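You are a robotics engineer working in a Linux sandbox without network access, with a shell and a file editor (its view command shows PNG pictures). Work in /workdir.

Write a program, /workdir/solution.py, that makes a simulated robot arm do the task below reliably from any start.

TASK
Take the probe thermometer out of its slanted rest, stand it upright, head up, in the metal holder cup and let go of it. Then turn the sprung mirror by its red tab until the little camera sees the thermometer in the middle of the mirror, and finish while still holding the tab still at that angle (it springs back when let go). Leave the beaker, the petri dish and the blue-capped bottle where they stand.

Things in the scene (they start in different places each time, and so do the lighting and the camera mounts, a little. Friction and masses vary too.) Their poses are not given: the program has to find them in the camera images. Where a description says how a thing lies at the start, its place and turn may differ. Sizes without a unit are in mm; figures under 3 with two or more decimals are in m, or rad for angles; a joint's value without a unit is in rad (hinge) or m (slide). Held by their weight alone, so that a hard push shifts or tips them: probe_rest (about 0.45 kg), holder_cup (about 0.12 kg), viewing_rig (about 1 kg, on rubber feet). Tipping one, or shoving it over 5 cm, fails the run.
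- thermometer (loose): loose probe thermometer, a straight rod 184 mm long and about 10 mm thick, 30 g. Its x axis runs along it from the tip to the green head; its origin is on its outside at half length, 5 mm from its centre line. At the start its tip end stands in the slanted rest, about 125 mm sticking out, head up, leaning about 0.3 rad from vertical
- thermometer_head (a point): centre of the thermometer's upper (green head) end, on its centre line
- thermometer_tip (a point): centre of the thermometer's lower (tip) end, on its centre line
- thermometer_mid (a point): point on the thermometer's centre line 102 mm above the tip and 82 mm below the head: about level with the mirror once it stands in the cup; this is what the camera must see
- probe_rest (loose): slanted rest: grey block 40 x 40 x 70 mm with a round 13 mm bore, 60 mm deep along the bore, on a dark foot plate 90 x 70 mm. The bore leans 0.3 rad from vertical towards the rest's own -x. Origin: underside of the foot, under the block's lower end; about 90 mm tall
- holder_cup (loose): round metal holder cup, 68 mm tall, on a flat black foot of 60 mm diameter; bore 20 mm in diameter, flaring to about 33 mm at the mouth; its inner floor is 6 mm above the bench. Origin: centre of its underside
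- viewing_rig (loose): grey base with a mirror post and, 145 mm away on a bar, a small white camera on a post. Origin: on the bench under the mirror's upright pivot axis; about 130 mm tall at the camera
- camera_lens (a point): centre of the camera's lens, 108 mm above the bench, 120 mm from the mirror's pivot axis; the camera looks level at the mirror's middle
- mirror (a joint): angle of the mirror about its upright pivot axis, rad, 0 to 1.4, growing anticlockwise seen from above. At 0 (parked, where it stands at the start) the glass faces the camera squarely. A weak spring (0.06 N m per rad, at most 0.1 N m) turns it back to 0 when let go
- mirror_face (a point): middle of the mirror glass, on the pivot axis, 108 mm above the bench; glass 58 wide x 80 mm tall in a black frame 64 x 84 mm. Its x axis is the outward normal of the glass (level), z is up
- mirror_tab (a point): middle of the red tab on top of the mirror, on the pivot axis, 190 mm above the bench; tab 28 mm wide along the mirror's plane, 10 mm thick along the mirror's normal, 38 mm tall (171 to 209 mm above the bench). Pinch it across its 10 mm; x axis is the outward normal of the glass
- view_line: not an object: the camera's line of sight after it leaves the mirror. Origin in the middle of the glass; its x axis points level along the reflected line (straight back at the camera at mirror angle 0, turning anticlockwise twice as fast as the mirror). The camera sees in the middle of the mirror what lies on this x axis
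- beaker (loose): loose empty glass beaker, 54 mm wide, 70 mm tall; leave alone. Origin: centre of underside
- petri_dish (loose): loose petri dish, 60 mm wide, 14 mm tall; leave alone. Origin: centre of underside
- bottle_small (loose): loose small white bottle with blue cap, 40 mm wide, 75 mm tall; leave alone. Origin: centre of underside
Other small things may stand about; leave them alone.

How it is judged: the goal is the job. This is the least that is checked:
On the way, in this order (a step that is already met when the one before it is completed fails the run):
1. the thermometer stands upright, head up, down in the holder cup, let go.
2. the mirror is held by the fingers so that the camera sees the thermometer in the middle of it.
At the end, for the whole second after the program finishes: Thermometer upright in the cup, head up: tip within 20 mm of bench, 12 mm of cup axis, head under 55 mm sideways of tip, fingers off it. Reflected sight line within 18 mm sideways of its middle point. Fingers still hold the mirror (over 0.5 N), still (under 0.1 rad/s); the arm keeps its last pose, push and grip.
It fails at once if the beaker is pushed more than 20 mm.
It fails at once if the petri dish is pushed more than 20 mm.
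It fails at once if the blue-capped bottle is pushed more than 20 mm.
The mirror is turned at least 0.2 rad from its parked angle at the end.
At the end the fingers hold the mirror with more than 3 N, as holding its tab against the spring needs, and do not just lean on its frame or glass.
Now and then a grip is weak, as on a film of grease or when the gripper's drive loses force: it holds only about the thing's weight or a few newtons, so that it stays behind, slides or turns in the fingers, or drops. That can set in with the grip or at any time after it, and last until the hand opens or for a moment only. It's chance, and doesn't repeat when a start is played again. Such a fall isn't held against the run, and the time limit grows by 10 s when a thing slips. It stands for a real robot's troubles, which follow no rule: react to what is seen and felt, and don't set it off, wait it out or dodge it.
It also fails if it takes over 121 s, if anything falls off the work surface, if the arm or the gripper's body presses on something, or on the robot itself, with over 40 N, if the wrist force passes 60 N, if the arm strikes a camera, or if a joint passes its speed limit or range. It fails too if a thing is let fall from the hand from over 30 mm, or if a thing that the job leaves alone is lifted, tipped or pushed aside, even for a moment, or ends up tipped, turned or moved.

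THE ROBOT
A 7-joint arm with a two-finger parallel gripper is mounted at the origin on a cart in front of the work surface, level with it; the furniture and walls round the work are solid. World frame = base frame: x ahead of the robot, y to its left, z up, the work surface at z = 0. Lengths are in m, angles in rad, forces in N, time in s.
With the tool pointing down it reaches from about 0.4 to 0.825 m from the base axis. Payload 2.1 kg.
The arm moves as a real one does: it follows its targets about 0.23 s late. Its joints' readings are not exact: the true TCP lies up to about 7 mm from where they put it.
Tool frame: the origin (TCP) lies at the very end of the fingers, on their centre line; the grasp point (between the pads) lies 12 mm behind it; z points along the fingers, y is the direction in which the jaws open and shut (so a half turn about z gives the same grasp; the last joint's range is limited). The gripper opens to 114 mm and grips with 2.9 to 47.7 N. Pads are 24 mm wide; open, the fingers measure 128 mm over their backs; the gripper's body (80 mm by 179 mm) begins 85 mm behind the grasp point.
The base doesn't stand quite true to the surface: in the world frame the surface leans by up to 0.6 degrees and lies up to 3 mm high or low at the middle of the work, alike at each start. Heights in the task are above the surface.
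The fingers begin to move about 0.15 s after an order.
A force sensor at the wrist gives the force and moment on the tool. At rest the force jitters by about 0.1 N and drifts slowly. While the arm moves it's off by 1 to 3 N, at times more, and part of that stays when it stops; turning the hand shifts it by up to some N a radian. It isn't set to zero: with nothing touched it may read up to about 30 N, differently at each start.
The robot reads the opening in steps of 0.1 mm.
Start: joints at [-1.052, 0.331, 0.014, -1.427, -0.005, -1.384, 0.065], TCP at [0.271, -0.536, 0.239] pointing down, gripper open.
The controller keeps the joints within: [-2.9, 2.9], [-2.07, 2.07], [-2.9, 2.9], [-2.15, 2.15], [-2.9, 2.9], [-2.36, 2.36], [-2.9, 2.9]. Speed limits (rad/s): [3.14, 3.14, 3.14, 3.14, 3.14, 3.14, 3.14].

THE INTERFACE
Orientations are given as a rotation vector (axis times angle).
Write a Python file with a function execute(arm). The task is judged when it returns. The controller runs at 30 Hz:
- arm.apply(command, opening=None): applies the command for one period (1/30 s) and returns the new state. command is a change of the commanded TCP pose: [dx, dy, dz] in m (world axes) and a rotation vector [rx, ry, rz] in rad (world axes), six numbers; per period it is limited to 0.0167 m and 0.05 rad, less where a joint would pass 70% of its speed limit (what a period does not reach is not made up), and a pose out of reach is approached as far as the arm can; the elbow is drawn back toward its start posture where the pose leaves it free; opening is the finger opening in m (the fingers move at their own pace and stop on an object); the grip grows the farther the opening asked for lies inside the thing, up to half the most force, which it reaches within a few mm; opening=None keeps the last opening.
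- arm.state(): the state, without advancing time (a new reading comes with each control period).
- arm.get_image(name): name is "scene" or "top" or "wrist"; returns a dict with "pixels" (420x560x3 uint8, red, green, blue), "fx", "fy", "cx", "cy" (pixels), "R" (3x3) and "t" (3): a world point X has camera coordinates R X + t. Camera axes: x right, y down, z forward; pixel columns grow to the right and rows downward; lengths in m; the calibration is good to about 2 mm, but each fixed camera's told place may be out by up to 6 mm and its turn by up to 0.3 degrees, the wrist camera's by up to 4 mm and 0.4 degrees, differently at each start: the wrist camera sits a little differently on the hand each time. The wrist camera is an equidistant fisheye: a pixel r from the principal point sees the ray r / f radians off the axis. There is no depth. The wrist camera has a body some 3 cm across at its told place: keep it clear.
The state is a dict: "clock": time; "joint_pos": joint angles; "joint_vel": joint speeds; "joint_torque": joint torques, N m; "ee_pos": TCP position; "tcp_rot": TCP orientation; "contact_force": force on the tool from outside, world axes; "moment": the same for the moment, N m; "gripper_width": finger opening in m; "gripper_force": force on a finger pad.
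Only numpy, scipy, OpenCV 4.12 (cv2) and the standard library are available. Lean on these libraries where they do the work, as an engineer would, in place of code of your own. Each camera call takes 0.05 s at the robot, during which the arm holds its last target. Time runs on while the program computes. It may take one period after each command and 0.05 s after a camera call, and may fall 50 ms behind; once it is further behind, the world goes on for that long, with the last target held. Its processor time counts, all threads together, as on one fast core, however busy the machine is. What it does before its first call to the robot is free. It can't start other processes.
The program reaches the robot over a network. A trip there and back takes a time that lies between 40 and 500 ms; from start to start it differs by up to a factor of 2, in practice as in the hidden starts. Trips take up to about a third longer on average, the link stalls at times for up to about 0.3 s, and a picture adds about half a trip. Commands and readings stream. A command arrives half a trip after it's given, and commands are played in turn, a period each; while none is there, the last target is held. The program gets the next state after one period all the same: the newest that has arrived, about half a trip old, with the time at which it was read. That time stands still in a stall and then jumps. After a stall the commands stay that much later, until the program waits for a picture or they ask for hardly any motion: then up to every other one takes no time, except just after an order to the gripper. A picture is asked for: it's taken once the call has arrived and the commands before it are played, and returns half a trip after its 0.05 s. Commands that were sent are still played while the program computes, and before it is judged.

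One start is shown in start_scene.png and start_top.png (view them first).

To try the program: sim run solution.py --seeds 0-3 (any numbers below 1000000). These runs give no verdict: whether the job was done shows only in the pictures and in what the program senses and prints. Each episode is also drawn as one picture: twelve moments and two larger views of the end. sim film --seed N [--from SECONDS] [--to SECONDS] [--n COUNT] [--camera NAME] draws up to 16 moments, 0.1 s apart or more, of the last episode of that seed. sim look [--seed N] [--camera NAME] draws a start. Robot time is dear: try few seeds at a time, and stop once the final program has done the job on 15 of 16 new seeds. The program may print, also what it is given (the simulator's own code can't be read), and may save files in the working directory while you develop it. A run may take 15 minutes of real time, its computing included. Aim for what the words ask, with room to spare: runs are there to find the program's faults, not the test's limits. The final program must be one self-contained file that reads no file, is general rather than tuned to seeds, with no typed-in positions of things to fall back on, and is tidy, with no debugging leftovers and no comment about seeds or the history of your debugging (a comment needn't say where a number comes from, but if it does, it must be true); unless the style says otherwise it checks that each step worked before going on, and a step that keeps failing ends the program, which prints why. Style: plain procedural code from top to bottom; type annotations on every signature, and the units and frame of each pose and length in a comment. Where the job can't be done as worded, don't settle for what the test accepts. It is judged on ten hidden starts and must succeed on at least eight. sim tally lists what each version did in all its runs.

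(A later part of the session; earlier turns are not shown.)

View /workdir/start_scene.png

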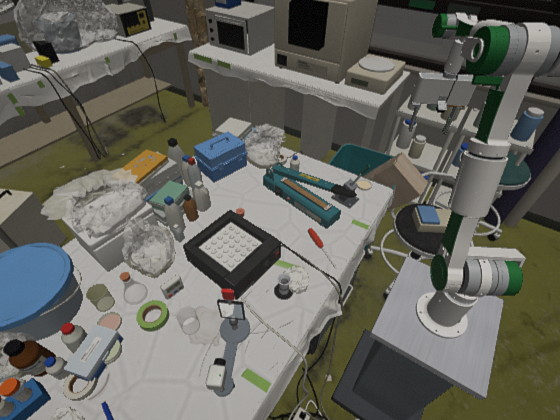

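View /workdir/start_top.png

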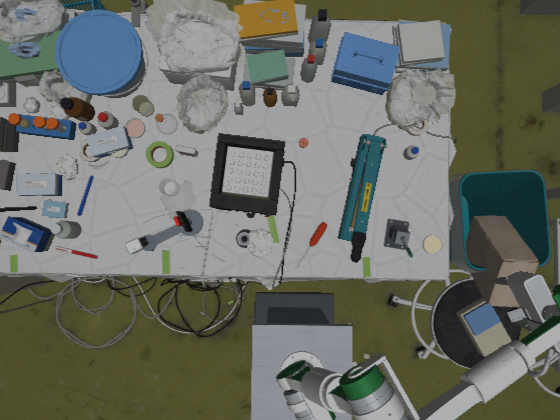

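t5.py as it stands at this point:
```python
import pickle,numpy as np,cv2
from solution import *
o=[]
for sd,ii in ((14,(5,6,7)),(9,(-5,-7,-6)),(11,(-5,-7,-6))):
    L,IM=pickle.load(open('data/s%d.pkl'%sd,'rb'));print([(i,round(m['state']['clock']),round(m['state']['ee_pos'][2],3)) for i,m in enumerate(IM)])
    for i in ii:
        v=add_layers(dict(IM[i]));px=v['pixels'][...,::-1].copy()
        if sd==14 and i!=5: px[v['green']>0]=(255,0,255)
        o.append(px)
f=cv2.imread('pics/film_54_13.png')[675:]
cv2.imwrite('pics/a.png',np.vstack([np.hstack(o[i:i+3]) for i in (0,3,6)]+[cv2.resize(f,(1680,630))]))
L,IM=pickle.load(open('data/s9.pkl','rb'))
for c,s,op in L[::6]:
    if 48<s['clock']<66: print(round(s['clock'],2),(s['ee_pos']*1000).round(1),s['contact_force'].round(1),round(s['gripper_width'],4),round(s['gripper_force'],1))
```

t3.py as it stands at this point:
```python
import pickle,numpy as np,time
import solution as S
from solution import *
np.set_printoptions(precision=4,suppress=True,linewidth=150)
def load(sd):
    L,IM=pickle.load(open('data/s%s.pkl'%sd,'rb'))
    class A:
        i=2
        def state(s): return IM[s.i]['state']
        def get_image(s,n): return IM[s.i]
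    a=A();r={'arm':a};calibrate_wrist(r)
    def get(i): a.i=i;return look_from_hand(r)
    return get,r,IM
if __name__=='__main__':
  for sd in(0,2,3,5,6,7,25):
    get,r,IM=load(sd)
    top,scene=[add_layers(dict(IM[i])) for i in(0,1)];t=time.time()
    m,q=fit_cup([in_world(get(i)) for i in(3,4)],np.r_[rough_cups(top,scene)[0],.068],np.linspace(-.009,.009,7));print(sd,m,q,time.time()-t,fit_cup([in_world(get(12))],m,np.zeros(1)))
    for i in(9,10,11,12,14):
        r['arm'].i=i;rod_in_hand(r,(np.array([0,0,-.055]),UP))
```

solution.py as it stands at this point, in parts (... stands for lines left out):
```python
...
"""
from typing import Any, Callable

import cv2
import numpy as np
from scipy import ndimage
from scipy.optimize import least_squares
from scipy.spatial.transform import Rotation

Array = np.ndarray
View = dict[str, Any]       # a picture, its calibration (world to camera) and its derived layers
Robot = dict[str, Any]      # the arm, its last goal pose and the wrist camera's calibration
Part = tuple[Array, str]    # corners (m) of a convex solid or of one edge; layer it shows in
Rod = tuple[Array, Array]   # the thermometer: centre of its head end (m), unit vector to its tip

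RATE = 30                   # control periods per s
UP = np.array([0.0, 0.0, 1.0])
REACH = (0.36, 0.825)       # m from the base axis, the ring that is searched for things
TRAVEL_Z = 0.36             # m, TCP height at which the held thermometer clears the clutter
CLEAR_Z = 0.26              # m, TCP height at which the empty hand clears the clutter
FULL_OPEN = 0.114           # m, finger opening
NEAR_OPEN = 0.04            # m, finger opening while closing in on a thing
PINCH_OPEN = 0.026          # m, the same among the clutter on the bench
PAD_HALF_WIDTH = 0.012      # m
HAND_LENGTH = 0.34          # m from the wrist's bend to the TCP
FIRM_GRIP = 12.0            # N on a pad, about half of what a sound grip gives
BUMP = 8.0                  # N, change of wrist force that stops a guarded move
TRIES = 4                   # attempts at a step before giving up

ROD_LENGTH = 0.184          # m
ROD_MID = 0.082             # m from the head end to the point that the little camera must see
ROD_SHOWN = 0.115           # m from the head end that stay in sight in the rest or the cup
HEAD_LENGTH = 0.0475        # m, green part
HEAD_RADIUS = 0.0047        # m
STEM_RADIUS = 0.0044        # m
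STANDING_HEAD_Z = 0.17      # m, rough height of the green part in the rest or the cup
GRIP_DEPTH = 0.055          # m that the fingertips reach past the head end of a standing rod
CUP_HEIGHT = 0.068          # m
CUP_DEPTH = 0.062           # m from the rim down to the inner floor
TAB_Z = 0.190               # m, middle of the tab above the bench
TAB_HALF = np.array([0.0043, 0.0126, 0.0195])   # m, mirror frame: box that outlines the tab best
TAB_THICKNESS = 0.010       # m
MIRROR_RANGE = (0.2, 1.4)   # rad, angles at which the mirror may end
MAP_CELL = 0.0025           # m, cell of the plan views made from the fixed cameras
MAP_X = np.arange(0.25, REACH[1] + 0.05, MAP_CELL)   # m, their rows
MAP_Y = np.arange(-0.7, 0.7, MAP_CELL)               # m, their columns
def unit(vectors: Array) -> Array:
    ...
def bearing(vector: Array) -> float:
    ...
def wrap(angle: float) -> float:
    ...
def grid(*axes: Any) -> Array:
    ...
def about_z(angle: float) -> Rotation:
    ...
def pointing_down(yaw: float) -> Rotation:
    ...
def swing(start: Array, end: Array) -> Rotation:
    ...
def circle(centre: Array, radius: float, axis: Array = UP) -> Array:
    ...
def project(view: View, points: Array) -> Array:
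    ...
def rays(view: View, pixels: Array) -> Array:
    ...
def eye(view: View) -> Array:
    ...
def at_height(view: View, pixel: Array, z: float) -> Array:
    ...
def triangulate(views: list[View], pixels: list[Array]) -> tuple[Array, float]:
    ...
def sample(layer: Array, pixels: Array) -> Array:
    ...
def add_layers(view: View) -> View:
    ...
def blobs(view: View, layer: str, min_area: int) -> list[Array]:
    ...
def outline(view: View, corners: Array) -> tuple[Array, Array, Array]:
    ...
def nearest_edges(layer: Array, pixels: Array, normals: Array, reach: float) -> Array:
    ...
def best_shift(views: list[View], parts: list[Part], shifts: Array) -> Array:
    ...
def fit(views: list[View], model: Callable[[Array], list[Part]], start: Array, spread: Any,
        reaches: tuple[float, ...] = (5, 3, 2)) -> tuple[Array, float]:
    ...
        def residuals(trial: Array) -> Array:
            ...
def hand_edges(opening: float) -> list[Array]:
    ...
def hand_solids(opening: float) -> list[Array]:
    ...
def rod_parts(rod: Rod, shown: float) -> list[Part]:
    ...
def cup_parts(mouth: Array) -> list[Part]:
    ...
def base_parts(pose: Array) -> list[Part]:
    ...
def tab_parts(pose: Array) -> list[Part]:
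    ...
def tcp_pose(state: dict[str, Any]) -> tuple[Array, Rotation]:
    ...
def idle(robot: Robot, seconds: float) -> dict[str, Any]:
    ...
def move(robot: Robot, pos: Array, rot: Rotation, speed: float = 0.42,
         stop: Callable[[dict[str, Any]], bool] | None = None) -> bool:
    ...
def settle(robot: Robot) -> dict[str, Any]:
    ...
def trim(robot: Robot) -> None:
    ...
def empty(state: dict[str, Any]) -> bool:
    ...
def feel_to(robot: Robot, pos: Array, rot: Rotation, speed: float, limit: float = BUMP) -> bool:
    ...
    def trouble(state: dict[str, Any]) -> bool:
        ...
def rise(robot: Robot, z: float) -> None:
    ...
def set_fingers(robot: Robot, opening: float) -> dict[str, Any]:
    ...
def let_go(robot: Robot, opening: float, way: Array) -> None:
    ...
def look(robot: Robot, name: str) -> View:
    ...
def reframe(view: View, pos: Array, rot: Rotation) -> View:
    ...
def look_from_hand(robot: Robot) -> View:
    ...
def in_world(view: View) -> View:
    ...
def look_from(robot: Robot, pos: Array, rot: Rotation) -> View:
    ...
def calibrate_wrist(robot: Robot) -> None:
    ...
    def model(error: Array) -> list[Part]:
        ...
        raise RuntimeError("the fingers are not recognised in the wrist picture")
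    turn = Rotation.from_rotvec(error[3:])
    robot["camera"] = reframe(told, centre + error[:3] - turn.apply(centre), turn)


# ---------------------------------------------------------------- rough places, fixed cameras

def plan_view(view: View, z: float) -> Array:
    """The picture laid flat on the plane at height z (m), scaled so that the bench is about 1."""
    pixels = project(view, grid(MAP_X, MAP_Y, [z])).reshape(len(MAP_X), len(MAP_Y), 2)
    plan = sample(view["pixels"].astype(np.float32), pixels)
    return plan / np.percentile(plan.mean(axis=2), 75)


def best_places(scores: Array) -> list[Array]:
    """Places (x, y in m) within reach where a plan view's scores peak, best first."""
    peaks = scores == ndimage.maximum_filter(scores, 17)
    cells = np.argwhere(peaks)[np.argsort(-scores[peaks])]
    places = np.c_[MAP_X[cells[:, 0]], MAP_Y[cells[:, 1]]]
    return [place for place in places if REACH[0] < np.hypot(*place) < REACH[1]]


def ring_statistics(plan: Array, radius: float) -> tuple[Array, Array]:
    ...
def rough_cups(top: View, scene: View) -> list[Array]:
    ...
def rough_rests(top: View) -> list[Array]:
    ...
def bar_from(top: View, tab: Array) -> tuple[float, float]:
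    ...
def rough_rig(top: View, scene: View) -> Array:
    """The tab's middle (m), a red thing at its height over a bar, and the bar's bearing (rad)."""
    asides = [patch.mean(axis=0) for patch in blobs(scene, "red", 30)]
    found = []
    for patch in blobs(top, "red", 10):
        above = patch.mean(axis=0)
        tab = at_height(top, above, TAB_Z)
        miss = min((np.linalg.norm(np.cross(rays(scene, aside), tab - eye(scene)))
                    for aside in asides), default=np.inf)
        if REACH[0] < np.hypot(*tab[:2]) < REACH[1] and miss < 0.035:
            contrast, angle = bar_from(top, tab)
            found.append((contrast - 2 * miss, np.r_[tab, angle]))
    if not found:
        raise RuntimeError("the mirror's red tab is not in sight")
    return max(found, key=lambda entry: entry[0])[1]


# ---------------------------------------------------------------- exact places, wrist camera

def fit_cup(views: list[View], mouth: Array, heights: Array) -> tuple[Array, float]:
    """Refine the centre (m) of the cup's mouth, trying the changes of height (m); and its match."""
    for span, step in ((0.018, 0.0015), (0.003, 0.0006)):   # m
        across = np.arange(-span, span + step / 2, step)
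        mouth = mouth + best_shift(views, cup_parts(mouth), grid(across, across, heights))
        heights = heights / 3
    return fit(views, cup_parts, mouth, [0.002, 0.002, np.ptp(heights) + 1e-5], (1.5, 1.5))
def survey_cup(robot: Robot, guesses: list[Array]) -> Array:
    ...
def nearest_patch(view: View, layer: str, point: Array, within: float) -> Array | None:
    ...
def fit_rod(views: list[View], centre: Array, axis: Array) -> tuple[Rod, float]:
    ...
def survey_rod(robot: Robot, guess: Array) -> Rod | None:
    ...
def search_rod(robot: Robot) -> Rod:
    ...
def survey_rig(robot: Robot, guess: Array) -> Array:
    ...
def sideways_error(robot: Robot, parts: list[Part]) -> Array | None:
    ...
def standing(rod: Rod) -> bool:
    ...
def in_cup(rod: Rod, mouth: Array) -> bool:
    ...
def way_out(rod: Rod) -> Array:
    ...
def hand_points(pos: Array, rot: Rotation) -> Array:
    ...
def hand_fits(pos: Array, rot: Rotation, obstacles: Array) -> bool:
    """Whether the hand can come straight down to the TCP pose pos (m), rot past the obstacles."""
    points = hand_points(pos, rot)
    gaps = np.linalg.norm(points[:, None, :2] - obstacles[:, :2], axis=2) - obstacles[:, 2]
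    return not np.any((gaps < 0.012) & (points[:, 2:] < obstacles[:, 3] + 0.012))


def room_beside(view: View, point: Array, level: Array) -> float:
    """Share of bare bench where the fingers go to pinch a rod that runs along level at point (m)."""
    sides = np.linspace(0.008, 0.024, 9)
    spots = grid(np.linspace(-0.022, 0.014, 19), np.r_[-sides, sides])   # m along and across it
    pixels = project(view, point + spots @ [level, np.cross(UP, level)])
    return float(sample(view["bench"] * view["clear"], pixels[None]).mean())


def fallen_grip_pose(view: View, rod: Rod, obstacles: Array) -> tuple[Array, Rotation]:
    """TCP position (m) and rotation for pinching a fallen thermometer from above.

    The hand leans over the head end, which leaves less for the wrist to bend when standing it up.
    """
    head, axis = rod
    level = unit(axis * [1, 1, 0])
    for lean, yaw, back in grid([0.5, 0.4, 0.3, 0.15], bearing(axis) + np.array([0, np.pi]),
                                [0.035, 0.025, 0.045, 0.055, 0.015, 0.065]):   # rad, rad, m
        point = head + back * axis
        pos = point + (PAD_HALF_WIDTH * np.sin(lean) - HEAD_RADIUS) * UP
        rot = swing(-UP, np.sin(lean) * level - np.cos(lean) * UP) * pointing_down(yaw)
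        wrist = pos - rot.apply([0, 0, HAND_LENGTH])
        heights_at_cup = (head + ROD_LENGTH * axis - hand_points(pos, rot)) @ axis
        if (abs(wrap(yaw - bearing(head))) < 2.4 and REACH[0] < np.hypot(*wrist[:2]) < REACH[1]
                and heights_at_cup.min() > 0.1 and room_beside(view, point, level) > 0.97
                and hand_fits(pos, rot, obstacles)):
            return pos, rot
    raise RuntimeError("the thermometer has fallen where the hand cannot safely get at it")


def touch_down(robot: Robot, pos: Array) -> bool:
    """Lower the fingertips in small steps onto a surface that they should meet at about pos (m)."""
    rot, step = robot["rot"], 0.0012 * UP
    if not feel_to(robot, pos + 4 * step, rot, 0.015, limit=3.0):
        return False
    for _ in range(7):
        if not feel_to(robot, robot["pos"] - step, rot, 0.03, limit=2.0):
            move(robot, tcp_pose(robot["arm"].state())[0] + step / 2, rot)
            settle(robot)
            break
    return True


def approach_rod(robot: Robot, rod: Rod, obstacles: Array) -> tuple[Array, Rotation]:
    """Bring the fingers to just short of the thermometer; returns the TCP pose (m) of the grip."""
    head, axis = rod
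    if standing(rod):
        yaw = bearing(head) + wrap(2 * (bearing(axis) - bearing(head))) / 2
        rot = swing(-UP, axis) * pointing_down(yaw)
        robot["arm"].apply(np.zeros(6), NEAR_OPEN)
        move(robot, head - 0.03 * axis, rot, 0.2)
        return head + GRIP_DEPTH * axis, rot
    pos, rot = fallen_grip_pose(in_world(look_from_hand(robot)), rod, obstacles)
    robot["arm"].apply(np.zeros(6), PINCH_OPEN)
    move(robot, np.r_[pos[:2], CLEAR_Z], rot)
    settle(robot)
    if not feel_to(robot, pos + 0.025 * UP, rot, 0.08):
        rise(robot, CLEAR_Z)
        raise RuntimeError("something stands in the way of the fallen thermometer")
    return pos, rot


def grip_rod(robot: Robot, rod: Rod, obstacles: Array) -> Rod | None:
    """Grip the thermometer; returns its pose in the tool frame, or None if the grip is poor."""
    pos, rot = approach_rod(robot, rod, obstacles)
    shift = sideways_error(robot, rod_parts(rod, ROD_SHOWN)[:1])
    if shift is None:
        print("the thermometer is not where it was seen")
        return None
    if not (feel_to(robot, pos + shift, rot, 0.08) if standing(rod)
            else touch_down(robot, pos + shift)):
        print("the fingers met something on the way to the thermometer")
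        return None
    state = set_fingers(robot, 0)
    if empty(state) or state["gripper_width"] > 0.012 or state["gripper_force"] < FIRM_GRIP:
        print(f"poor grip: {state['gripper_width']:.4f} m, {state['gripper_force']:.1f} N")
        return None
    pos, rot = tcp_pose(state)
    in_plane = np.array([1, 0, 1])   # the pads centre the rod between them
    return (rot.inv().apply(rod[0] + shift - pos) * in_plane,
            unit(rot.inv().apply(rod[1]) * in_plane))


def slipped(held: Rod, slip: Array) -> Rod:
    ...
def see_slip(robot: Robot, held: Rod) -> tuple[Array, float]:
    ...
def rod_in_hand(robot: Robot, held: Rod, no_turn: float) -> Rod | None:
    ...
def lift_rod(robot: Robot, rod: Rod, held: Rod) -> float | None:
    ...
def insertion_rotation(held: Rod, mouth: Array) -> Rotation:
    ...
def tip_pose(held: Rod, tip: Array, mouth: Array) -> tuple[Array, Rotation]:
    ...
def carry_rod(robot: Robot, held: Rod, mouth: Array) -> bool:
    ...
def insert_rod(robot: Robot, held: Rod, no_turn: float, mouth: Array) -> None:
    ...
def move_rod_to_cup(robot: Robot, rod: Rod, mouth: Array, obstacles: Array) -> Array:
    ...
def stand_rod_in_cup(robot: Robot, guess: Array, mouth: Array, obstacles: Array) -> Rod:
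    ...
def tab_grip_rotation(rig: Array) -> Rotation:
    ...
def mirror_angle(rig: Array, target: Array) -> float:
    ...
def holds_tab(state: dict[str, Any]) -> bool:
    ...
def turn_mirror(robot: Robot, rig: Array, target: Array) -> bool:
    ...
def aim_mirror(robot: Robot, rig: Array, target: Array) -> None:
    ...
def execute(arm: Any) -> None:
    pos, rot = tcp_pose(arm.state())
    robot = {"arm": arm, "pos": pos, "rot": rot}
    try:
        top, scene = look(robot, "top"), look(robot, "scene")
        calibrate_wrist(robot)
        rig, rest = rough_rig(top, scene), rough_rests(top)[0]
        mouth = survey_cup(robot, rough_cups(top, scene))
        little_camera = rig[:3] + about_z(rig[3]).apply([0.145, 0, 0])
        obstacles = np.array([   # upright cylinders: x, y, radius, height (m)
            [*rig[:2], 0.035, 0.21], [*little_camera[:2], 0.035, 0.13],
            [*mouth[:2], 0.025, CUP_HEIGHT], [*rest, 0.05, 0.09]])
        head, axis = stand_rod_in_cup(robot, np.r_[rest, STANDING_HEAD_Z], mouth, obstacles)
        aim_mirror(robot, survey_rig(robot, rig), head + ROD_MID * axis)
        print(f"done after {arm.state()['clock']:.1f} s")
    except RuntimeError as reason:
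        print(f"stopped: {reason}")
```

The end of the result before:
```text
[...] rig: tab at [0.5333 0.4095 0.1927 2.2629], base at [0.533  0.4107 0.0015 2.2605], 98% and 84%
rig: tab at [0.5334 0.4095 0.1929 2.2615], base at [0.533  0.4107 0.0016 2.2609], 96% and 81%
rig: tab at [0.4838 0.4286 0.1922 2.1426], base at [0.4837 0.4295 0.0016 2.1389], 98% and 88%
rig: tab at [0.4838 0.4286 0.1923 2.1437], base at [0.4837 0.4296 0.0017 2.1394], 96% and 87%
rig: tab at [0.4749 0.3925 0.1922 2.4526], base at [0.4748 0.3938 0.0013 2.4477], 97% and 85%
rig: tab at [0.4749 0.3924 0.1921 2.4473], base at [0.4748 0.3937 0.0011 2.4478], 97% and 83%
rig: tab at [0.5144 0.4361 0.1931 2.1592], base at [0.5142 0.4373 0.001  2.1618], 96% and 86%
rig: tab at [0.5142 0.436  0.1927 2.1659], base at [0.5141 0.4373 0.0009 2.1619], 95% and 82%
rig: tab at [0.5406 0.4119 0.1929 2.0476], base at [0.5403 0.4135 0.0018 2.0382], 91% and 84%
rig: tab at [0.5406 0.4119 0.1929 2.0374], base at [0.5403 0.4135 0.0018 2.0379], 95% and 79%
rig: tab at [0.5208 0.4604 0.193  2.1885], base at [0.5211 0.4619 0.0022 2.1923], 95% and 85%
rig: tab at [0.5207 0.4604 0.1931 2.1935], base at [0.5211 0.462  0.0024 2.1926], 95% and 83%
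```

```bash
cd /workdir; sed -i 's/^ROD_SHOWN = 0.115 /ROD_SHOWN = 0.132 /; s/^HEAD_LENGTH = 0.0475 /HEAD_LENGTH = 0.048  /; s/^HEAD_RADIUS = 0.0047 /HEAD_RADIUS = 0.005  /; s/^STEM_RADIUS = 0.0044/STEM_RADIUS = 0.0042/' solution.py; bash inj.sh 9,14,15,16
```

```text
seed 9: ran (115.0 s, 0.99 s of it while the program computed)
  peaks (forces smoothed over 0.04 s; joint_speed as a share of its limit): {'wrist_N': 17.52, 'joint_speed': 0.42}
  printed:
    wrist camera: off by [ 0.1  1.3 -0.8] mm, 93% of outline matched
    cup: mouth at [0.4405 0.2752 0.0696], 98% of outline matched
    thermometer: head at [ 0.5446 -0.3233  0.1923], axis [ 0.321 -0.149 -0.935], 89% of outline matched
    in hand: slid 1.0 mm, turned 0.021 rad, 89% of outline matched
    INJECT drop [ 0.57003526 -0.12602518  0.36077634] 33.375
    the thermometer dropped
    thermometer: head at [0.4609 0.0674 0.0341], axis [ 0.166 -0.966 -0.197], 94% of outline matched
    the fingers met something on the way to the thermometer
    thermometer: head at [0.4588 0.0665 0.0264], axis [ 0.201 -0.976 -0.08 ], 89% of outline matched
    the fingers met something on the way to the thermometer
    thermometer: head at [0.4596 0.0666 0.0294], axis [ 0.186 -0.973 -0.14 ], 91% of outline matched
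    the fingers met something on the way to the thermometer
    thermometer: head at [0.4588 0.0661 0.0259], axis [ 0.203 -0.977 -0.071], 88% of outline matched
    stopped: the thermometer keeps ending up outside the cup
seed 14: ran (64.3 s, 0.39 s of it while the program computed)
  peaks (forces smoothed over 0.04 s; joint_speed as a share of its limit): {'wrist_N': 1.52, 'joint_speed': 0.39}
  printed:
    wrist camera: off by [-1.4  1.4 -0.1] mm, 94% of outline matched
    cup: mouth at [0.3922 0.2283 0.0698], 100% of outline matched
    thermometer: head at [ 0.4811 -0.2785  0.1923], axis [ 0.331 -0.159 -0.93 ], 87% of outline matched
    poor grip: 0.0099 m, 7.5 N
    thermometer: head at [ 0.4808 -0.2787  0.1922], axis [ 0.336 -0.16  -0.928], 86% of outline matched
    in hand: slid 0.4 mm, turned 0.000 rad, 91% of outline matched
    INJECT drop [ 0.49064412 -0.1549289   0.36017941] 44.125
    the thermometer dropped
    stopped: the thermometer is not in sight
seed 15: ran (53.57 s, 0.4 s of it while the program computed)
  peaks (forces smoothed over 0.04 s; joint_speed as a share of its limit): {'wrist_N': 1.36, 'joint_speed': 0.44}
  printed:
    wrist camera: off by [ 1.8 -3.4 -1.6] mm, 93% of outline matched
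    cup: mouth at [0.3942 0.2402 0.0694], 100% of outline matched
    thermometer: head at [ 0.4771 -0.308   0.1921], axis [ 0.159 -0.312 -0.937], 88% of outline matched
    in hand: slid -0.5 mm, turned 0.010 rad, 97% of outline matched
    INJECT drop [ 0.46710502 -0.28554392  0.30275031] 32.775
    the thermometer dropped
    stopped: the thermometer is not in sight
seed 16: ran (121.45 s, 0.97 s of it while the program computed)
  peaks (forces smoothed over 0.04 s; joint_speed as a share of its limit): {'wrist_N': 25.1, 'joint_speed': 0.44}
  printed:
    wrist camera: off by [-1.3 -0.9 -1.4] mm, 95% of outline matched
    cup: mouth at [0.4311 0.2527 0.0695], 99% of outline matched
    thermometer: head at [ 0.5517 -0.3035  0.1926], axis [ 0.345 -0.069 -0.936], 87% of outline matched
    in hand: slid 1.3 mm, turned 0.018 rad, 95% of outline matched
    INJECT drop [ 0.54507492 -0.24445785  0.35977187] 32.3167
    the thermometer dropped
    thermometer: head at [0.452  0.0594 0.0238], axis [ 0.258 -0.962 -0.091], 92% of outline matched
    the fingers met something on the way to the thermometer
    thermometer: head at [0.4521 0.0598 0.0251], axis [ 0.258 -0.962 -0.093], 91% of outline matched
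    the fingers met something on the way to the thermometer
    thermometer: head at [0.452  0.0597 0.0242], axis [ 0.258 -0.962 -0.091], 92% of outline matched
    the fingers met something on the way to the thermometer
    thermometer: head at [0.4521 0.0597 0.0248], axis [ 0.257 -0.962 -0.095], 93% of outline matched
    stopped: the thermometer keeps ending up outside the cup
seed 9 drawn, picture: /workdir/pics/film_58_9.png
seed 14 drawn, picture: /workdir/pics/film_58_14.png
seed 15 drawn, picture: /workdir/pics/film_58_15.png
seed 16 drawn, picture: /workdir/pics/film_58_16.png
4 run
```

```bash
cd /workdir; cat > t5.py <<'E'
import pickle,numpy as np,cv2
from solution import *
o=[]
for sd,ii in ((16,(13,14,15)),(14,(-7,-6,-5)),(15,(-7,-6,-5))):
    L,IM=pickle.load(open('data/s%d.pkl'%sd,'rb'));print([(i,round(m['state']['clock']),round(float(m['state']['ee_pos'][2]),3)) for i,m in enumerate(IM)])
    for i in ii: o.append(IM[i]['pixels'][...,::-1])
f=np.hstack([cv2.imread('pics/film_58_%d.png'%i)[675:,600:] for i in(14,15)])
cv2.imwrite('pics/a.png',np.vstack([np.hstack(o[i:i+3]) for i in (0,3,6)]+[cv2.resize(f,(1680,630))]))
L,IM=pickle.load(open('data/s16.pkl','rb'))
t=IM[14]['state']['clock']
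for c,s,op in L[::6]:
    if t-1<s['clock']<t+6: print(round(s['clock'],2),(s['ee_pos']*1000).round(1),s['contact_force'].round(1),s['moment'].round(2),round(s['gripper_width'],4),round(s['gripper_force'],1))
L,IM=pickle.load(open('data/s14.pkl','rb'))
print([(round(s['clock'],2),round(s['gripper_width'],4),round(s['gripper_force'],1)) for c,s,op in L if s['gripper_force']>0 and s['clock']<30])
E
python3 t5.py
```

View /workdir/pics/a.png

```text
[(0, 0, 0.236), (1, 1, 0.236), (2, 1, 0.236), (3, 7, 0.262), (4, 10, 0.262), (5, 15, 0.282), (6, 18, 0.262), (7, 20, 0.261), (8, 24, 0.221), (9, 29, 0.16), (10, 38, 0.28), (11, 41, 0.36), (12, 43, 0.28), (13, 46, 0.26), (14, 48, 0.26), (15, 48, 0.26), (16, 59, 0.046), (17, 67, 0.28), (18, 69, 0.26), (19, 72, 0.26), (20, 72, 0.26), (21, 83, 0.047), (22, 92, 0.28), (23, 94, 0.26), (24, 96, 0.26), (25, 97, 0.26), (26, 107, 0.046), (27, 115, 0.281), (28, 117, 0.26), (29, 119, 0.26), (30, 119, 0.261), (31, 120, 0.26)]
[(0, 0, 0.236), (1, 1, 0.236), (2, 1, 0.236), (3, 6, 0.262), (4, 9, 0.262), (5, 13, 0.282), (6, 15, 0.262), (7, 18, 0.262), (8, 22, 0.221), (9, 29, 0.281), (10, 31, 0.261), (11, 33, 0.261), (12, 36, 0.22), (13, 41, 0.16), (14, 49, 0.28), (15, 51, 0.36), (16, 54, 0.36), (17, 58, 0.36), (18, 62, 0.36), (19, 62, 0.36), (20, 63, 0.36)]
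[(0, 0, 0.236), (1, 1, 0.236), (2, 2, 0.236), (3, 8, 0.262), (4, 10, 0.262), (5, 16, 0.282), (6, 18, 0.262), (7, 21, 0.262), (8, 24, 0.22), (9, 30, 0.159), (10, 38, 0.279), (11, 42, 0.36), (12, 45, 0.36), (13, 48, 0.36), (14, 51, 0.36), (15, 52, 0.36), (16, 52, 0.36)]
47.04 [500.1   2.5 260. ] [ 6.8 -1.2  8. ] [-0.28 -0.17  0.17] 0.1136 0.0
47.25 [ 4.999e+02 -3.000e-01  2.600e+02] [ 6.8 -1.7  7. ] [-0.22 -0.17  0.17] 0.1136 0.0
48.41 [499.2  -1.7 260. ] [ 6.8 -1.5  7.3] [-0.21 -0.17  0.18] 0.1136 0.0
48.58 [499.2  -1.7 260. ] [ 6.9 -1.4  7.3] [-0.2  -0.17  0.17] 0.1136 0.0
48.77 [499.2  -1.7 260. ] [ 6.9 -1.6  7.3] [-0.21 -0.17  0.18] 0.1136 0.0
48.99 [498.7  -2.7 259.9] [ 7.  -1.6  7.3] [-0.21 -0.16  0.17] 0.0945 0.0
49.18 [497.7  -2.1 260. ] [ 6.8 -0.9  7.1] [-0.18 -0.16  0.17] 0.0687 0.0
49.36 [495.  -1. 260.] [ 7.1 -2.   6.9] [-0.19 -0.16  0.17] 0.0451 0.0
49.61 [488.9  -0.5 259.9] [ 6.5 -1.5  7. ] [-0.15 -0.11  0.16] 0.0262 0.0
49.81 [484.4   1.3 259.8] [ 6.4 -1.2  6.6] [-0.1  -0.07  0.14] 0.0259 0.0
49.99 [480.    3.7 259.7] [ 7.2 -1.4  6.8] [-0.07 -0.06  0.13] 0.0259 0.0
50.17 [476.2   6.3 259.6] [ 6.1 -1.4  6.6] [-0.04 -0.04  0.12] 0.0259 0.0
50.4 [470.9   9.  260.9] [ 6.3 -2.2  7.1] [-0.   -0.04  0.11] 0.0259 0.0
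50.58 [469.3  12.  261.3] [ 6.7 -1.3  7.4] [ 0.07 -0.05  0.1 ] 0.0259 0.0
50.77 [466.3  13.4 261.2] [ 5.9 -1.4  7.2] [ 0.1  -0.07  0.09] 0.0259 0.0
50.99 [463.2  14.7 260. ] [ 6.6 -1.9  7.5] [ 0.08 -0.07  0.09] 0.0259 0.0
51.16 [462.4  15.4 259.5] [ 6.2 -1.5  7.3] [ 0.12 -0.09  0.09] 0.0259 0.0
51.38 [463.3  16.1 259.8] [ 6.1 -1.8  7.3] [ 0.11 -0.07  0.1 ] 0.0259 0.0
51.59 [463.6  16.3 259.9] [ 6.1 -1.7  7.4] [ 0.11 -0.08  0.09] 0.0259 0.0
51.77 [463.7  16.3 260. ] [ 6.4 -1.8  7.4] [ 0.11 -0.1   0.09] 0.0259 0.0
52.01 [463.7  16.2 260. ] [ 6.1 -1.5  7.3] [ 0.12 -0.08  0.08] 0.0259 0.0
52.15 [463.7  16.1 259.6] [ 6.  -1.6  7.4] [ 0.11 -0.09  0.09] 0.0259 0.0
52.38 [465.3  17.  258. ] [ 6.8 -1.6  7.6] [ 0.11 -0.1   0.09] 0.0259 0.0
52.59 [464.4  16.8 251.9] [ 5.8 -1.6  7.5] [ 0.11 -0.06  0.09] 0.0259 0.0
52.8 [464.   16.5 244.1] [ 5.9 -1.6  7.7] [ 0.11 -0.06  0.08] 0.0259 0.0
53.0 [463.9  16.4 234.8] [ 5.9 -1.7  7. ] [ 0.11 -0.07  0.08] 0.0259 0.0
53.12 [463.9  16.4 228.1] [ 5.8 -1.4  7.2] [ 0.14 -0.07  0.07] 0.0259 0.0
53.41 [463.9  16.4 210.7] [ 5.8 -1.4  7.9] [ 0.11 -0.07  0.08] 0.0259 0.0
53.59 [463.9  16.4 198. ] [ 5.8 -1.7  7.2] [ 0.12 -0.07  0.08] 0.0259 0.0
53.74 [463.9  16.4 187. ] [ 5.8 -2.1  7.3] [ 0.11 -0.05  0.08] 0.0259 0.0
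[(24.57, 0.0099, 6.5), (24.62, 0.0095, 23.9), (24.66, 0.0095, 23.9), (24.68, 0.0095, 23.9), (24.7, 0.0095, 23.9), (24.73, 0.0095, 23.8), (24.79, 0.0099, 7.5), (24.82, 0.0101, 3.8), (24.86, 0.0101, 3.2), (24.89, 0.0101, 3.1), (24.93, 0.0101, 3.1), (24.96, 0.0101, 3.1), (24.99, 0.0101, 3.1), (25.02, 0.0101, 3.1), (25.06, 0.0101, 3.1), (25.08, 0.0101, 3.1), (25.12, 0.0101, 3.1), (25.13, 0.0101, 3.1), (25.13, 0.0101, 3.1)]
```

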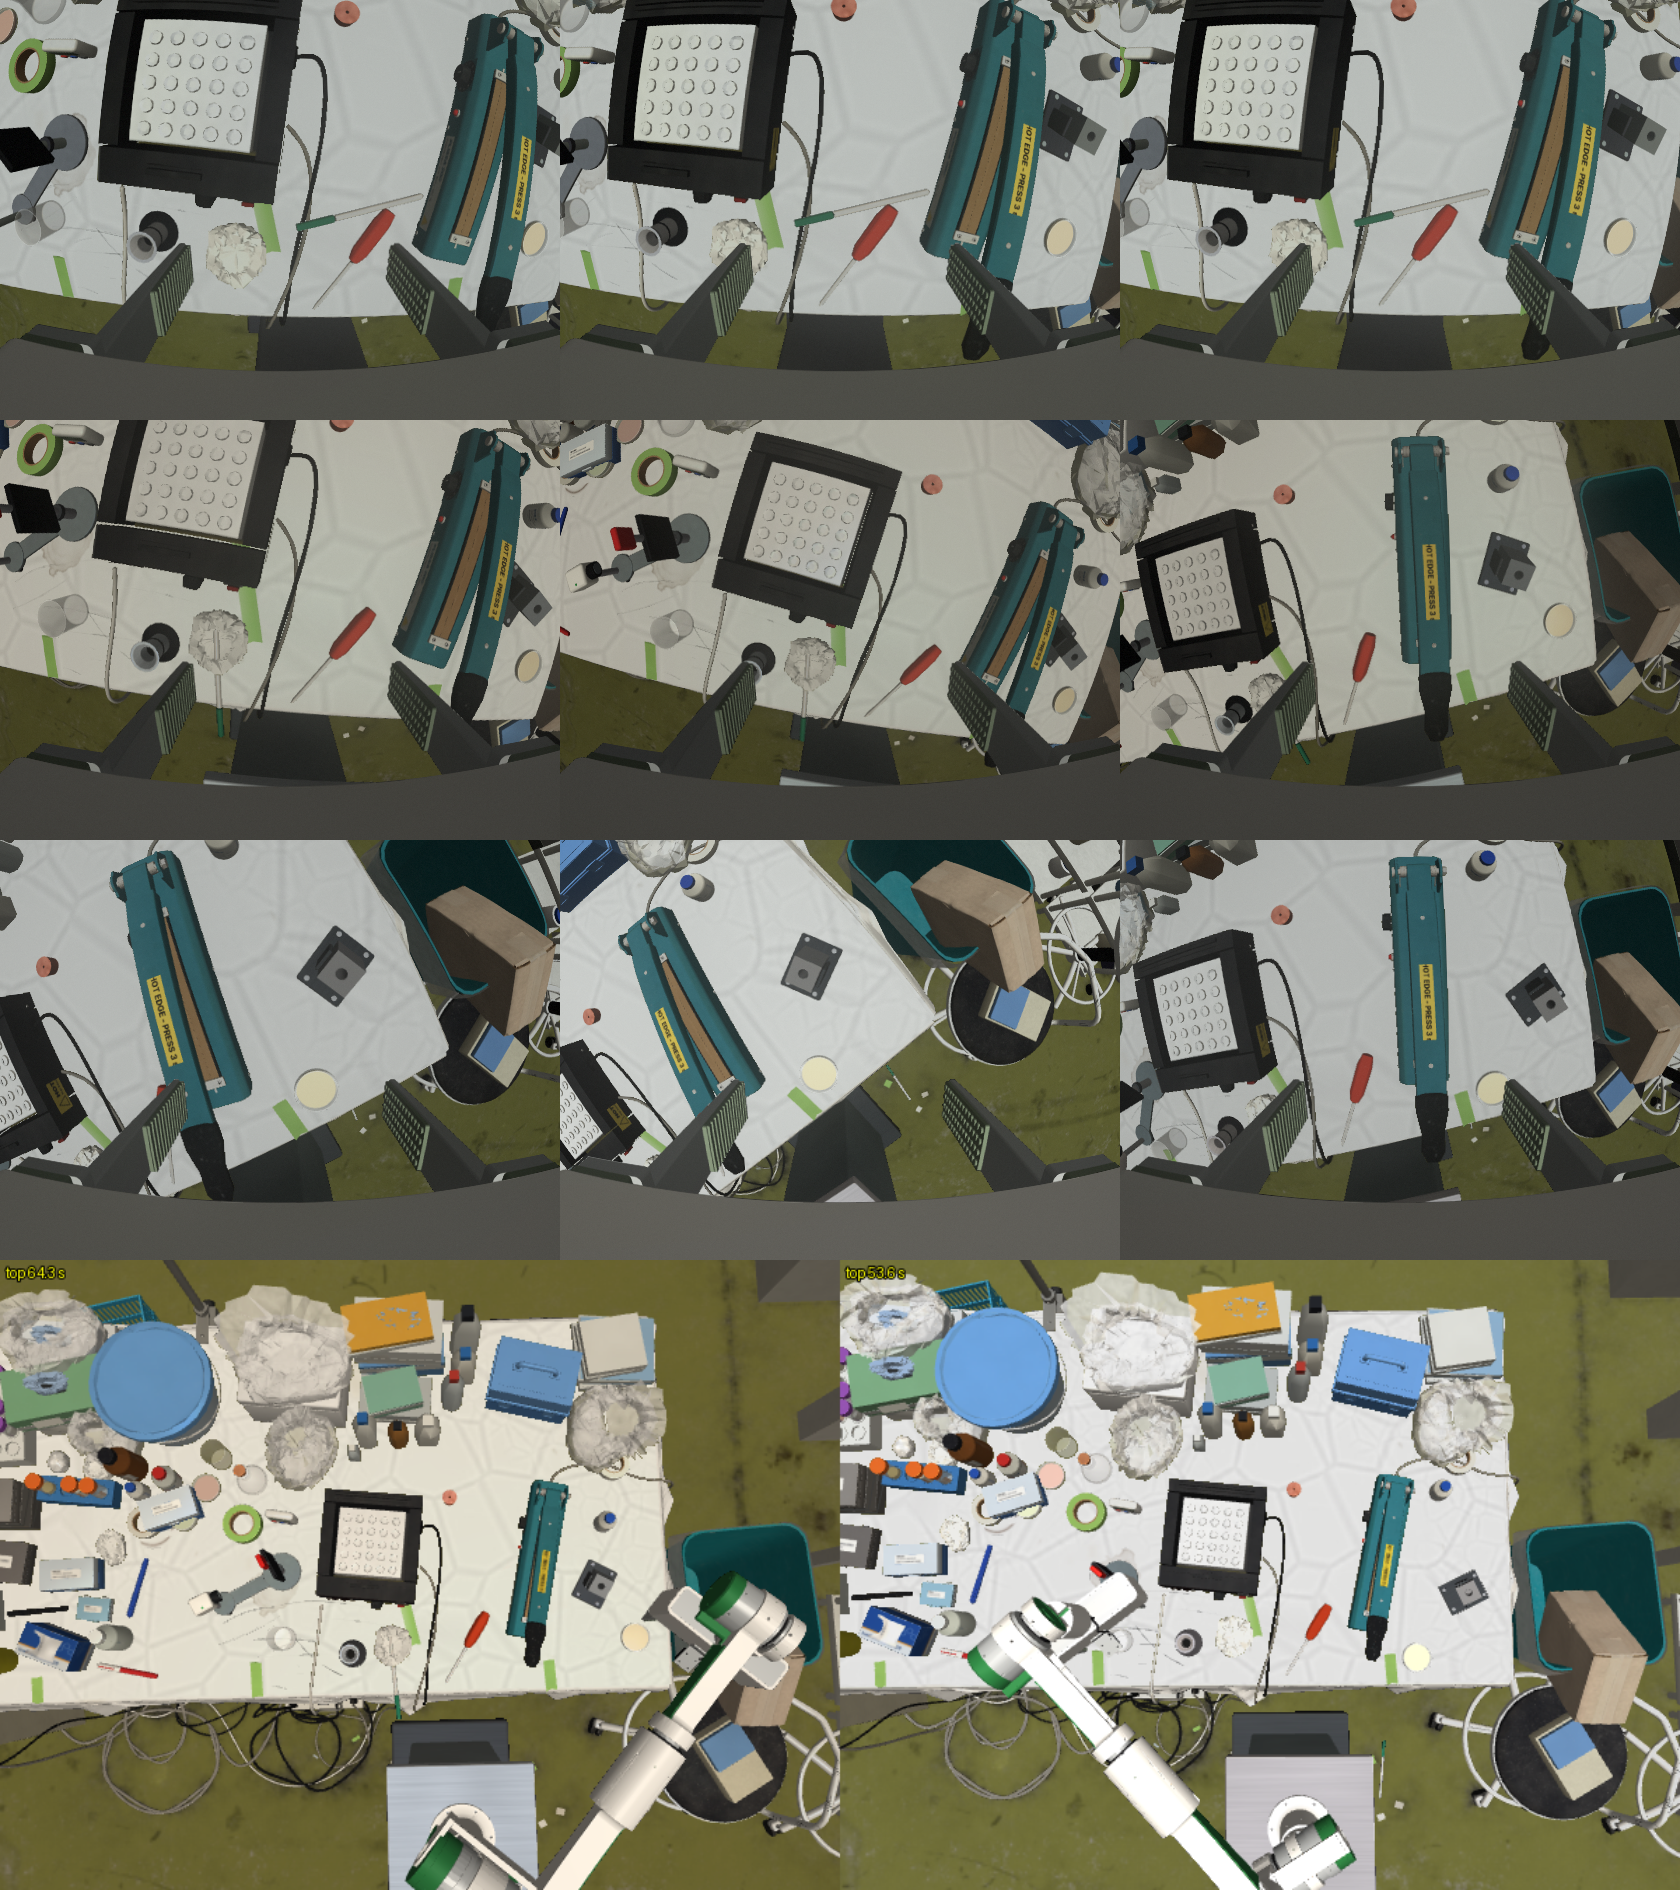

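```bash
cd /workdir; cat > t5.py <<'E'
from t3 import *
for sd,i in((16,16),(9,None)):
  L,IM=pickle.load(open('data/s%d.pkl'%sd,'rb'))
  i=[k for k,m in enumerate(IM) if m['state']['ee_pos'][2]<.07][0]
  t=IM[i]['state']['clock'];s0=IM[i]['state']
  for c,s,op in L[::6]:
    if t<s['clock']<t+4.5:
        F=s['contact_force']-s0['contact_force'];M=s['moment']-s0['moment']
        print(round(s['clock'],2),(s['ee_pos']*1000).round(1),F.round(1),M.round(2),(np.cross(F,M)/max(F@F,1)).round(3),round(s['gripper_width'],4),round(s['gripper_force'],1))
  cv2.imwrite('pics/a%d.png'%sd,IM[i]['pixels'][...,::-1])
L,IM=pickle.load(open('data/s9.pkl','rb'))
E
python3 t5.py; sim film --seed 16 --from 61 --to 62.5 --n 2 --camera scene
```

```text
59.33 [464.   16.3  45.6] [0.3 0.3 0. ] [-0.   -0.01 -0.01] [-0.003  0.003 -0.   ] 0.0259 0.0
59.55 [464.   16.3  45.6] [0.3 0.2 0.1] [ 0.01 -0.01 -0.  ] [-0.     0.001 -0.002] 0.0259 0.0
59.72 [464.   16.3  45.3] [ 0.4  0.  -0.2] [ 0.01 -0.   -0.01] [-0.001  0.001 -0.002] 0.0259 0.0
59.88 [464.1  16.4  44.6] [ 0.2  0.3 -0.2] [ 0.01 -0.01 -0.  ] [-0.002 -0.001 -0.005] 0.0259 0.0
60.14 [464.6  16.7  42.8] [ 0.4  0.6 -0.4] [ 0.02 -0.01 -0.01] [-0.012 -0.004 -0.017] 0.0259 0.0
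60.33 [464.2  16.7  40.3] [ 0.5 -0.1  0. ] [ 0.01 -0.02 -0.  ] [ 0.     0.001 -0.008] 0.0259 0.0
60.54 [464.1  16.7  37.3] [0.5 0.5 0.1] [0.01 0.   0.  ] [ 0.001 -0.    -0.005] 0.0259 0.0
60.74 [464.2  16.7  34.4] [ 0.2  0.5 -0.2] [ 0.02  0.01 -0.01] [-0.003 -0.001 -0.01 ] 0.0259 0.0
60.87 [464.3  16.8  32.7] [-0.1  0.5 -0.2] [ 0.03  0.   -0.02] [-0.008 -0.008 -0.013] 0.0259 0.0
61.11 [465.   16.8  30.5] [-4.   0.8  8.3] [ 0.   -0.35  0.02] [0.034 0.001 0.016] 0.0259 0.0
61.31 [465.5  16.6  30.3] [-6.6  2.2 16.1] [ 0.04 -0.77  0.07] [0.041 0.003 0.016] 0.0259 0.0
61.49 [465.5  16.5  30.2] [-8.8  2.8 21.3] [ 0.06 -1.02  0.11] [0.041 0.004 0.016] 0.0259 0.0
61.73 [465.6  16.4  30.2] [-9.7  2.5 22.8] [ 0.04 -1.05  0.1 ] [0.039 0.003 0.016] 0.0259 0.0
61.92 [465.7  16.3  30.2] [-9.9  2.8 22.8] [ 0.04 -1.05  0.11] [0.039 0.003 0.016] 0.0259 0.0
62.07 [465.7  16.3  30.3] [-5.   0.9 15.6] [-0.07 -0.86  0.01] [ 0.05  -0.004  0.016] 0.0259 0.0
62.35 [463.   14.1  53. ] [-0.3  0.1 -0.3] [ 0.01 -0.01 -0.  ] [-0.003 -0.002  0.002] 0.0259 0.0
62.52 [463.8  15.7  77.6] [-0.4 -0.1  0.2] [ 0.03 -0.   -0.  ] [0.    0.005 0.002] 0.0259 0.0
62.73 [464.   16.4  93.6] [0.  0.5 0.2] [ 0.02  0.02 -0.01] [-0.009  0.004 -0.008] 0.0259 0.0
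62.93 [464.3  16.7 110.6] [ 0.6  0.2 -0.6] [ 0.01  0.   -0.  ] [-0.    -0.006 -0.002] 0.0259 0.0
63.14 [464.8  16.9 140.3] [ 0.1  0.8 -0.7] [ 0.01  0.01 -0.  ] [ 0.002 -0.008 -0.009] 0.0259 0.0
63.31 [465.   17.  170.4] [ 0.4 -0.3  0.6] [ 0.01  0.   -0.01] [0.001 0.013 0.005] 0.0259 0.0
63.47 [465.1  17.1 200. ] [-0.5  0.  -0.3] [ 0. -0. -0.] [-0.001 -0.003  0.001] 0.0259 0.0
53.5 [470.7  14.6  49.3] [-0.1 -0.1  0.1] [0.   0.01 0.  ] [-0.001  0.    -0.   ] 0.0259 0.0
53.72 [470.7  14.6  49.4] [ 0.  -0.2 -0.1] [-0.    0.01 -0.  ] [0.002 0.    0.001] 0.0259 0.0
53.9 [470.7  14.6  49.2] [ 0.1 -0.   0.1] [ 0.  0. -0.] [-0.  0.  0.] 0.0259 0.0
54.12 [470.9  14.7  48.5] [-0.4  0.   0.1] [-0.    0.01 -0.  ] [-0.001 -0.001 -0.004] 0.0259 0.0
54.32 [471.3  14.9  47.3] [-0.2 -0.1  0.5] [ 0.01  0.   -0.  ] [-0.001  0.004  0.   ] 0.0259 0.0
54.46 [471.8  15.2  46.1] [0.2 0.  0.4] [ 0.01  0.   -0.  ] [-0.001  0.006  0.   ] 0.0259 0.0
54.71 [471.4  15.1  42.8] [ 0.2  0.  -0.2] [-0.01  0.01 -0.01] [0.001 0.003 0.002] 0.0259 0.0
54.91 [470.7  14.7  40. ] [ 0.1 -0.4  0. ] [ 0.01  0.   -0.  ] [0.    0.    0.003] 0.0259 0.0
55.12 [470.5  14.5  37. ] [ 0.1 -0.3  0. ] [-0.01  0.02 -0.01] [ 0.003  0.001 -0.   ] 0.0259 0.0
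55.32 [470.4  14.4  34.3] [0.5 0.  0.1] [-0.    0.01 -0.01] [-0.002  0.005  0.004] 0.0259 0.0
55.51 [470.3  14.4  32.1] [0.3 0.1 0.1] [ 0.01  0.   -0.01] [-0.002  0.004  0.   ] 0.0259 0.0
55.67 [470.8  14.3  31.4] [-1.3  0.4  4.4] [-0.05 -0.2  -0.01] [ 0.041 -0.011  0.013] 0.0259 0.0
55.91 [471.4  14.2  31.2] [-2.6  0.3  9.1] [-0.09 -0.39 -0.  ] [ 0.04  -0.01   0.012] 0.0259 0.0
56.12 [471.5  14.1  31.1] [-2.9  0.7  9.5] [-0.08 -0.42 -0.  ] [ 0.04  -0.008  0.013] 0.0259 0.0
56.26 [471.6  14.1  31.2] [-2.9  0.8  9.7] [-0.09 -0.44 -0.  ] [ 0.041 -0.009  0.013] 0.0259 0.0
56.52 [471.6  14.1  31.2] [0.1 0.5 7.4] [-0.07 -0.55  0.03] [ 0.074 -0.01  -0.   ] 0.0259 0.0
56.68 [467.2  12.3  38.9] [-0.  -0.3 -1.1] [ 0.01  0.02 -0.01] [ 0.016 -0.006  0.001] 0.0259 0.0
56.83 [469.   13.3  59.3] [0.1 0.2 0.1] [-0. -0.  0.] [ 0.001 -0.    -0.   ] 0.0259 0.0
57.11 [469.9  14.   92.5] [ 0.2 -0.   0.4] [ 0.   -0.   -0.01] [ 0.     0.004 -0.   ] 0.0259 0.0
57.29 [469.8  13.8 105. ] [-0.   0.4 -0.1] [0.01 0.02 0.  ] [ 0.001 -0.001 -0.005] 0.0259 0.0
57.48 [470.2  13.7 125.8] [-0.2 -0.2  0.4] [0.01 0.01 0.  ] [-0.005  0.003 -0.001] 0.0259 0.0
57.58 [470.4  13.5 141.2] [ 0.1  0.3 -1.1] [0.   0.02 0.  ] [ 0.014 -0.001  0.   ] 0.0259 0.0
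picture: /workdir/pics/part_1_16.png
```

```bash
cd /workdir; python3 - <<'E'
s=open('solution.py').read()
def rep(a,b):
    global s
    assert s.count(a)==1,(a,s.count(a));s=s.replace(a,b)
def between(a,b,new):
    global s
    i=s.index(a);j=s.index(b,i) if b else len(s);s=s[:i]+new+s[j:]
between('def plan_view','def best_places','''def plan_pixels(view: View, z: float) -> Array:
    """The pixel (column, row) that shows each cell of the plan at height z (m)."""
    return project(view, grid(MAP_X, MAP_Y, [z])).reshape(len(MAP_X), len(MAP_Y), 2)


def plan_view(view: View, z: float) -> Array:
    """The picture laid flat on the plane at height z (m), scaled so that the bench is about 1."""
    plan = sample(view["pixels"].astype(np.float32), plan_pixels(view, z))
    return plan / np.percentile(plan.mean(axis=2), 75)


''')
rep('''    return max(found, key=lambda entry: entry[0])[1]
''','''    return max(found, key=lambda entry: entry[0])[1]


def rough_obstacles(top: View, rig: Array) -> Array:
    """Upright cylinders (x, y, radius, height in m): the rig, and the edges of all bulky things."""
    dark = plan_view(top, CLUTTER_Z / 2).min(axis=2) < 0.7
    bulky = ndimage.binary_opening(dark, np.ones((9, 9)))
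    rows, columns = np.nonzero(bulky & ~ndimage.binary_erosion(bulky))
    edges = [(x, y, 0.0, CLUTTER_Z) for x, y in zip(MAP_X[rows[::3]], MAP_Y[columns[::3]])]
    little_camera = rig[:3] + about_z(rig[3]).apply([0.145, 0, 0])
    return np.array([(*rig[:2], 0.04, 0.21), (*little_camera[:2], 0.04, 0.13), *edges])
''')
between('def plan_pixels','def plan_view','')
rep('''    plan = sample(view["pixels"].astype(np.float32), plan_pixels(view, z))
''','''    pixels = project(view, grid(MAP_X, MAP_Y, [z])).reshape(len(MAP_X), len(MAP_Y), 2)
    plan = sample(view["pixels"].astype(np.float32), pixels)
''')
rep("FULL_OPEN = ","CLUTTER_Z = 0.10            # m, height taken for bulky things on the bench\nFULL_OPEN = ")
between('    points = hand_points(pos, rot)\n    gaps','def room_beside','''    points = hand_points(pos, rot)
    near = obstacles[np.linalg.norm(obstacles[:, :2] - pos[:2], axis=1) < 0.3]
    gaps = cdist(points[:, :2], near[:, :2]) - near[:, 2]
    return not np.any((gaps < 0.007) & (points[:, 2:] < near[:, 3] + 0.007))


''')
rep("from scipy.spatial.transform","from scipy.spatial.distance import cdist\nfrom scipy.spatial.transform")
rep("heights_at_cup.min() > 0.1 and","heights_at_cup.min() > CLUTTER_Z and")
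rep("grid([0.5, 0.4, 0.3, 0.15]","grid([0.45, 0.35, 0.25, 0.15]")
between("        little_camera = rig[:3] + about_z(rig[3]).apply([0.145, 0, 0])\n        obstacles","        head, axis = stand_rod","        obstacles = rough_obstacles(top, rig)\n")
between('def touch_down','def approach_rod','''def lower_blind(robot: Robot, pos: Array, speed: float, limit: float) -> None:
    """Lower the hand among the clutter to pos (m) at speed (m/s); give up at a force limit (N)."""
    if not feel_to(robot, pos, robot["rot"], speed, limit):
        rise(robot, CLEAR_Z)
        raise RuntimeError("something stands in the way of the fallen thermometer")


def touch_down(robot: Robot, pos: Array) -> None:
    """Lower the fingertips in small steps onto a surface that they should meet at about pos (m)."""
    rot, step = robot["rot"], 0.0012 * UP
    lower_blind(robot, pos + 4 * step, 0.015, 3.0)
    for _ in range(7):
        if not feel_to(robot, robot["pos"] - step, rot, 0.03, limit=2.0):
            move(robot, tcp_pose(robot["arm"].state())[0] + step / 2, rot)
            settle(robot)
            return


'''.replace('lower_blind','lower_gently'))
between('    if not feel_to(robot, pos + 0.025 * UP','    return pos, rot\n\n\ndef grip_rod','    lower_gently(robot, pos + 0.025 * UP, 0.08, BUMP)\n')
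rep('''    if not (feel_to(robot, pos + shift, rot, 0.08) if standing(rod)
            else touch_down(robot, pos + shift)):
''','''    if not standing(rod):
        touch_down(robot, pos + shift)
    elif not feel_to(robot, pos + shift, rot, 0.08):
''')
open('solution.py','w').write(s)
E
cat > t9.py <<'E'
from t3 import *
for sd,i,rod in((9,13,([0.4609,0.0674,0.0341],[0.166,-0.966,-0.197])),(16,15,([0.452,0.0594,0.0238],[0.258,-0.962,-0.091]))):
    get,r,IM=load(sd);v=in_world(get(i));h,a=map(np.array,rod)
    top,scene=[add_layers(dict(IM[i])) for i in(0,1)];t=time.time();ob=rough_obstacles(top,rough_rig(top,scene));print(len(ob),time.time()-t)
    print([round(room_beside(v,h+b*a,unit(a*[1,1,0])),2) for b in np.arange(.015,.08,.01)])
    try: p,q=fallen_grip_pose(v,(h,a),ob);print(p,q.as_matrix())
    except Exception as e:print(e)
    print(time.time()-t)
im=top['pixels'][...,::-1].copy()
for p in project(top,np.c_[ob[:,:2],np.full(len(ob),.05)]): im[int(p[1]+.5),min(int(p[0]+.5),559)]=(0,0,255)
cv2.imwrite('pics/a.png',cv2.resize(im[100:320],None,fx=3,fy=3))
E
python3 t9.py
```

View /workdir/pics/a.png

```text
wrist camera: off by [ 0.1  1.3 -0.8] mm, 93% of outline matched
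1226 0.06898379325866699
[0.71, 0.71, 0.77, 0.9, 1.0, 1.0, 1.0]
[0.4717 0.0046 0.0193] [[-0.1641  0.9856  0.0419]
 [ 0.9549  0.1694 -0.2438]
 [-0.2474  0.     -0.9689]]
0.23564791679382324
wrist camera: off by [-1.3 -0.9 -1.4] mm, 95% of outline matched
1249 0.062131404876708984
[0.68, 0.74, 0.87, 0.98, 1.0, 1.0, 1.0]
the thermometer has fallen where the hand cannot safely get at it
0.27733683586120605
```

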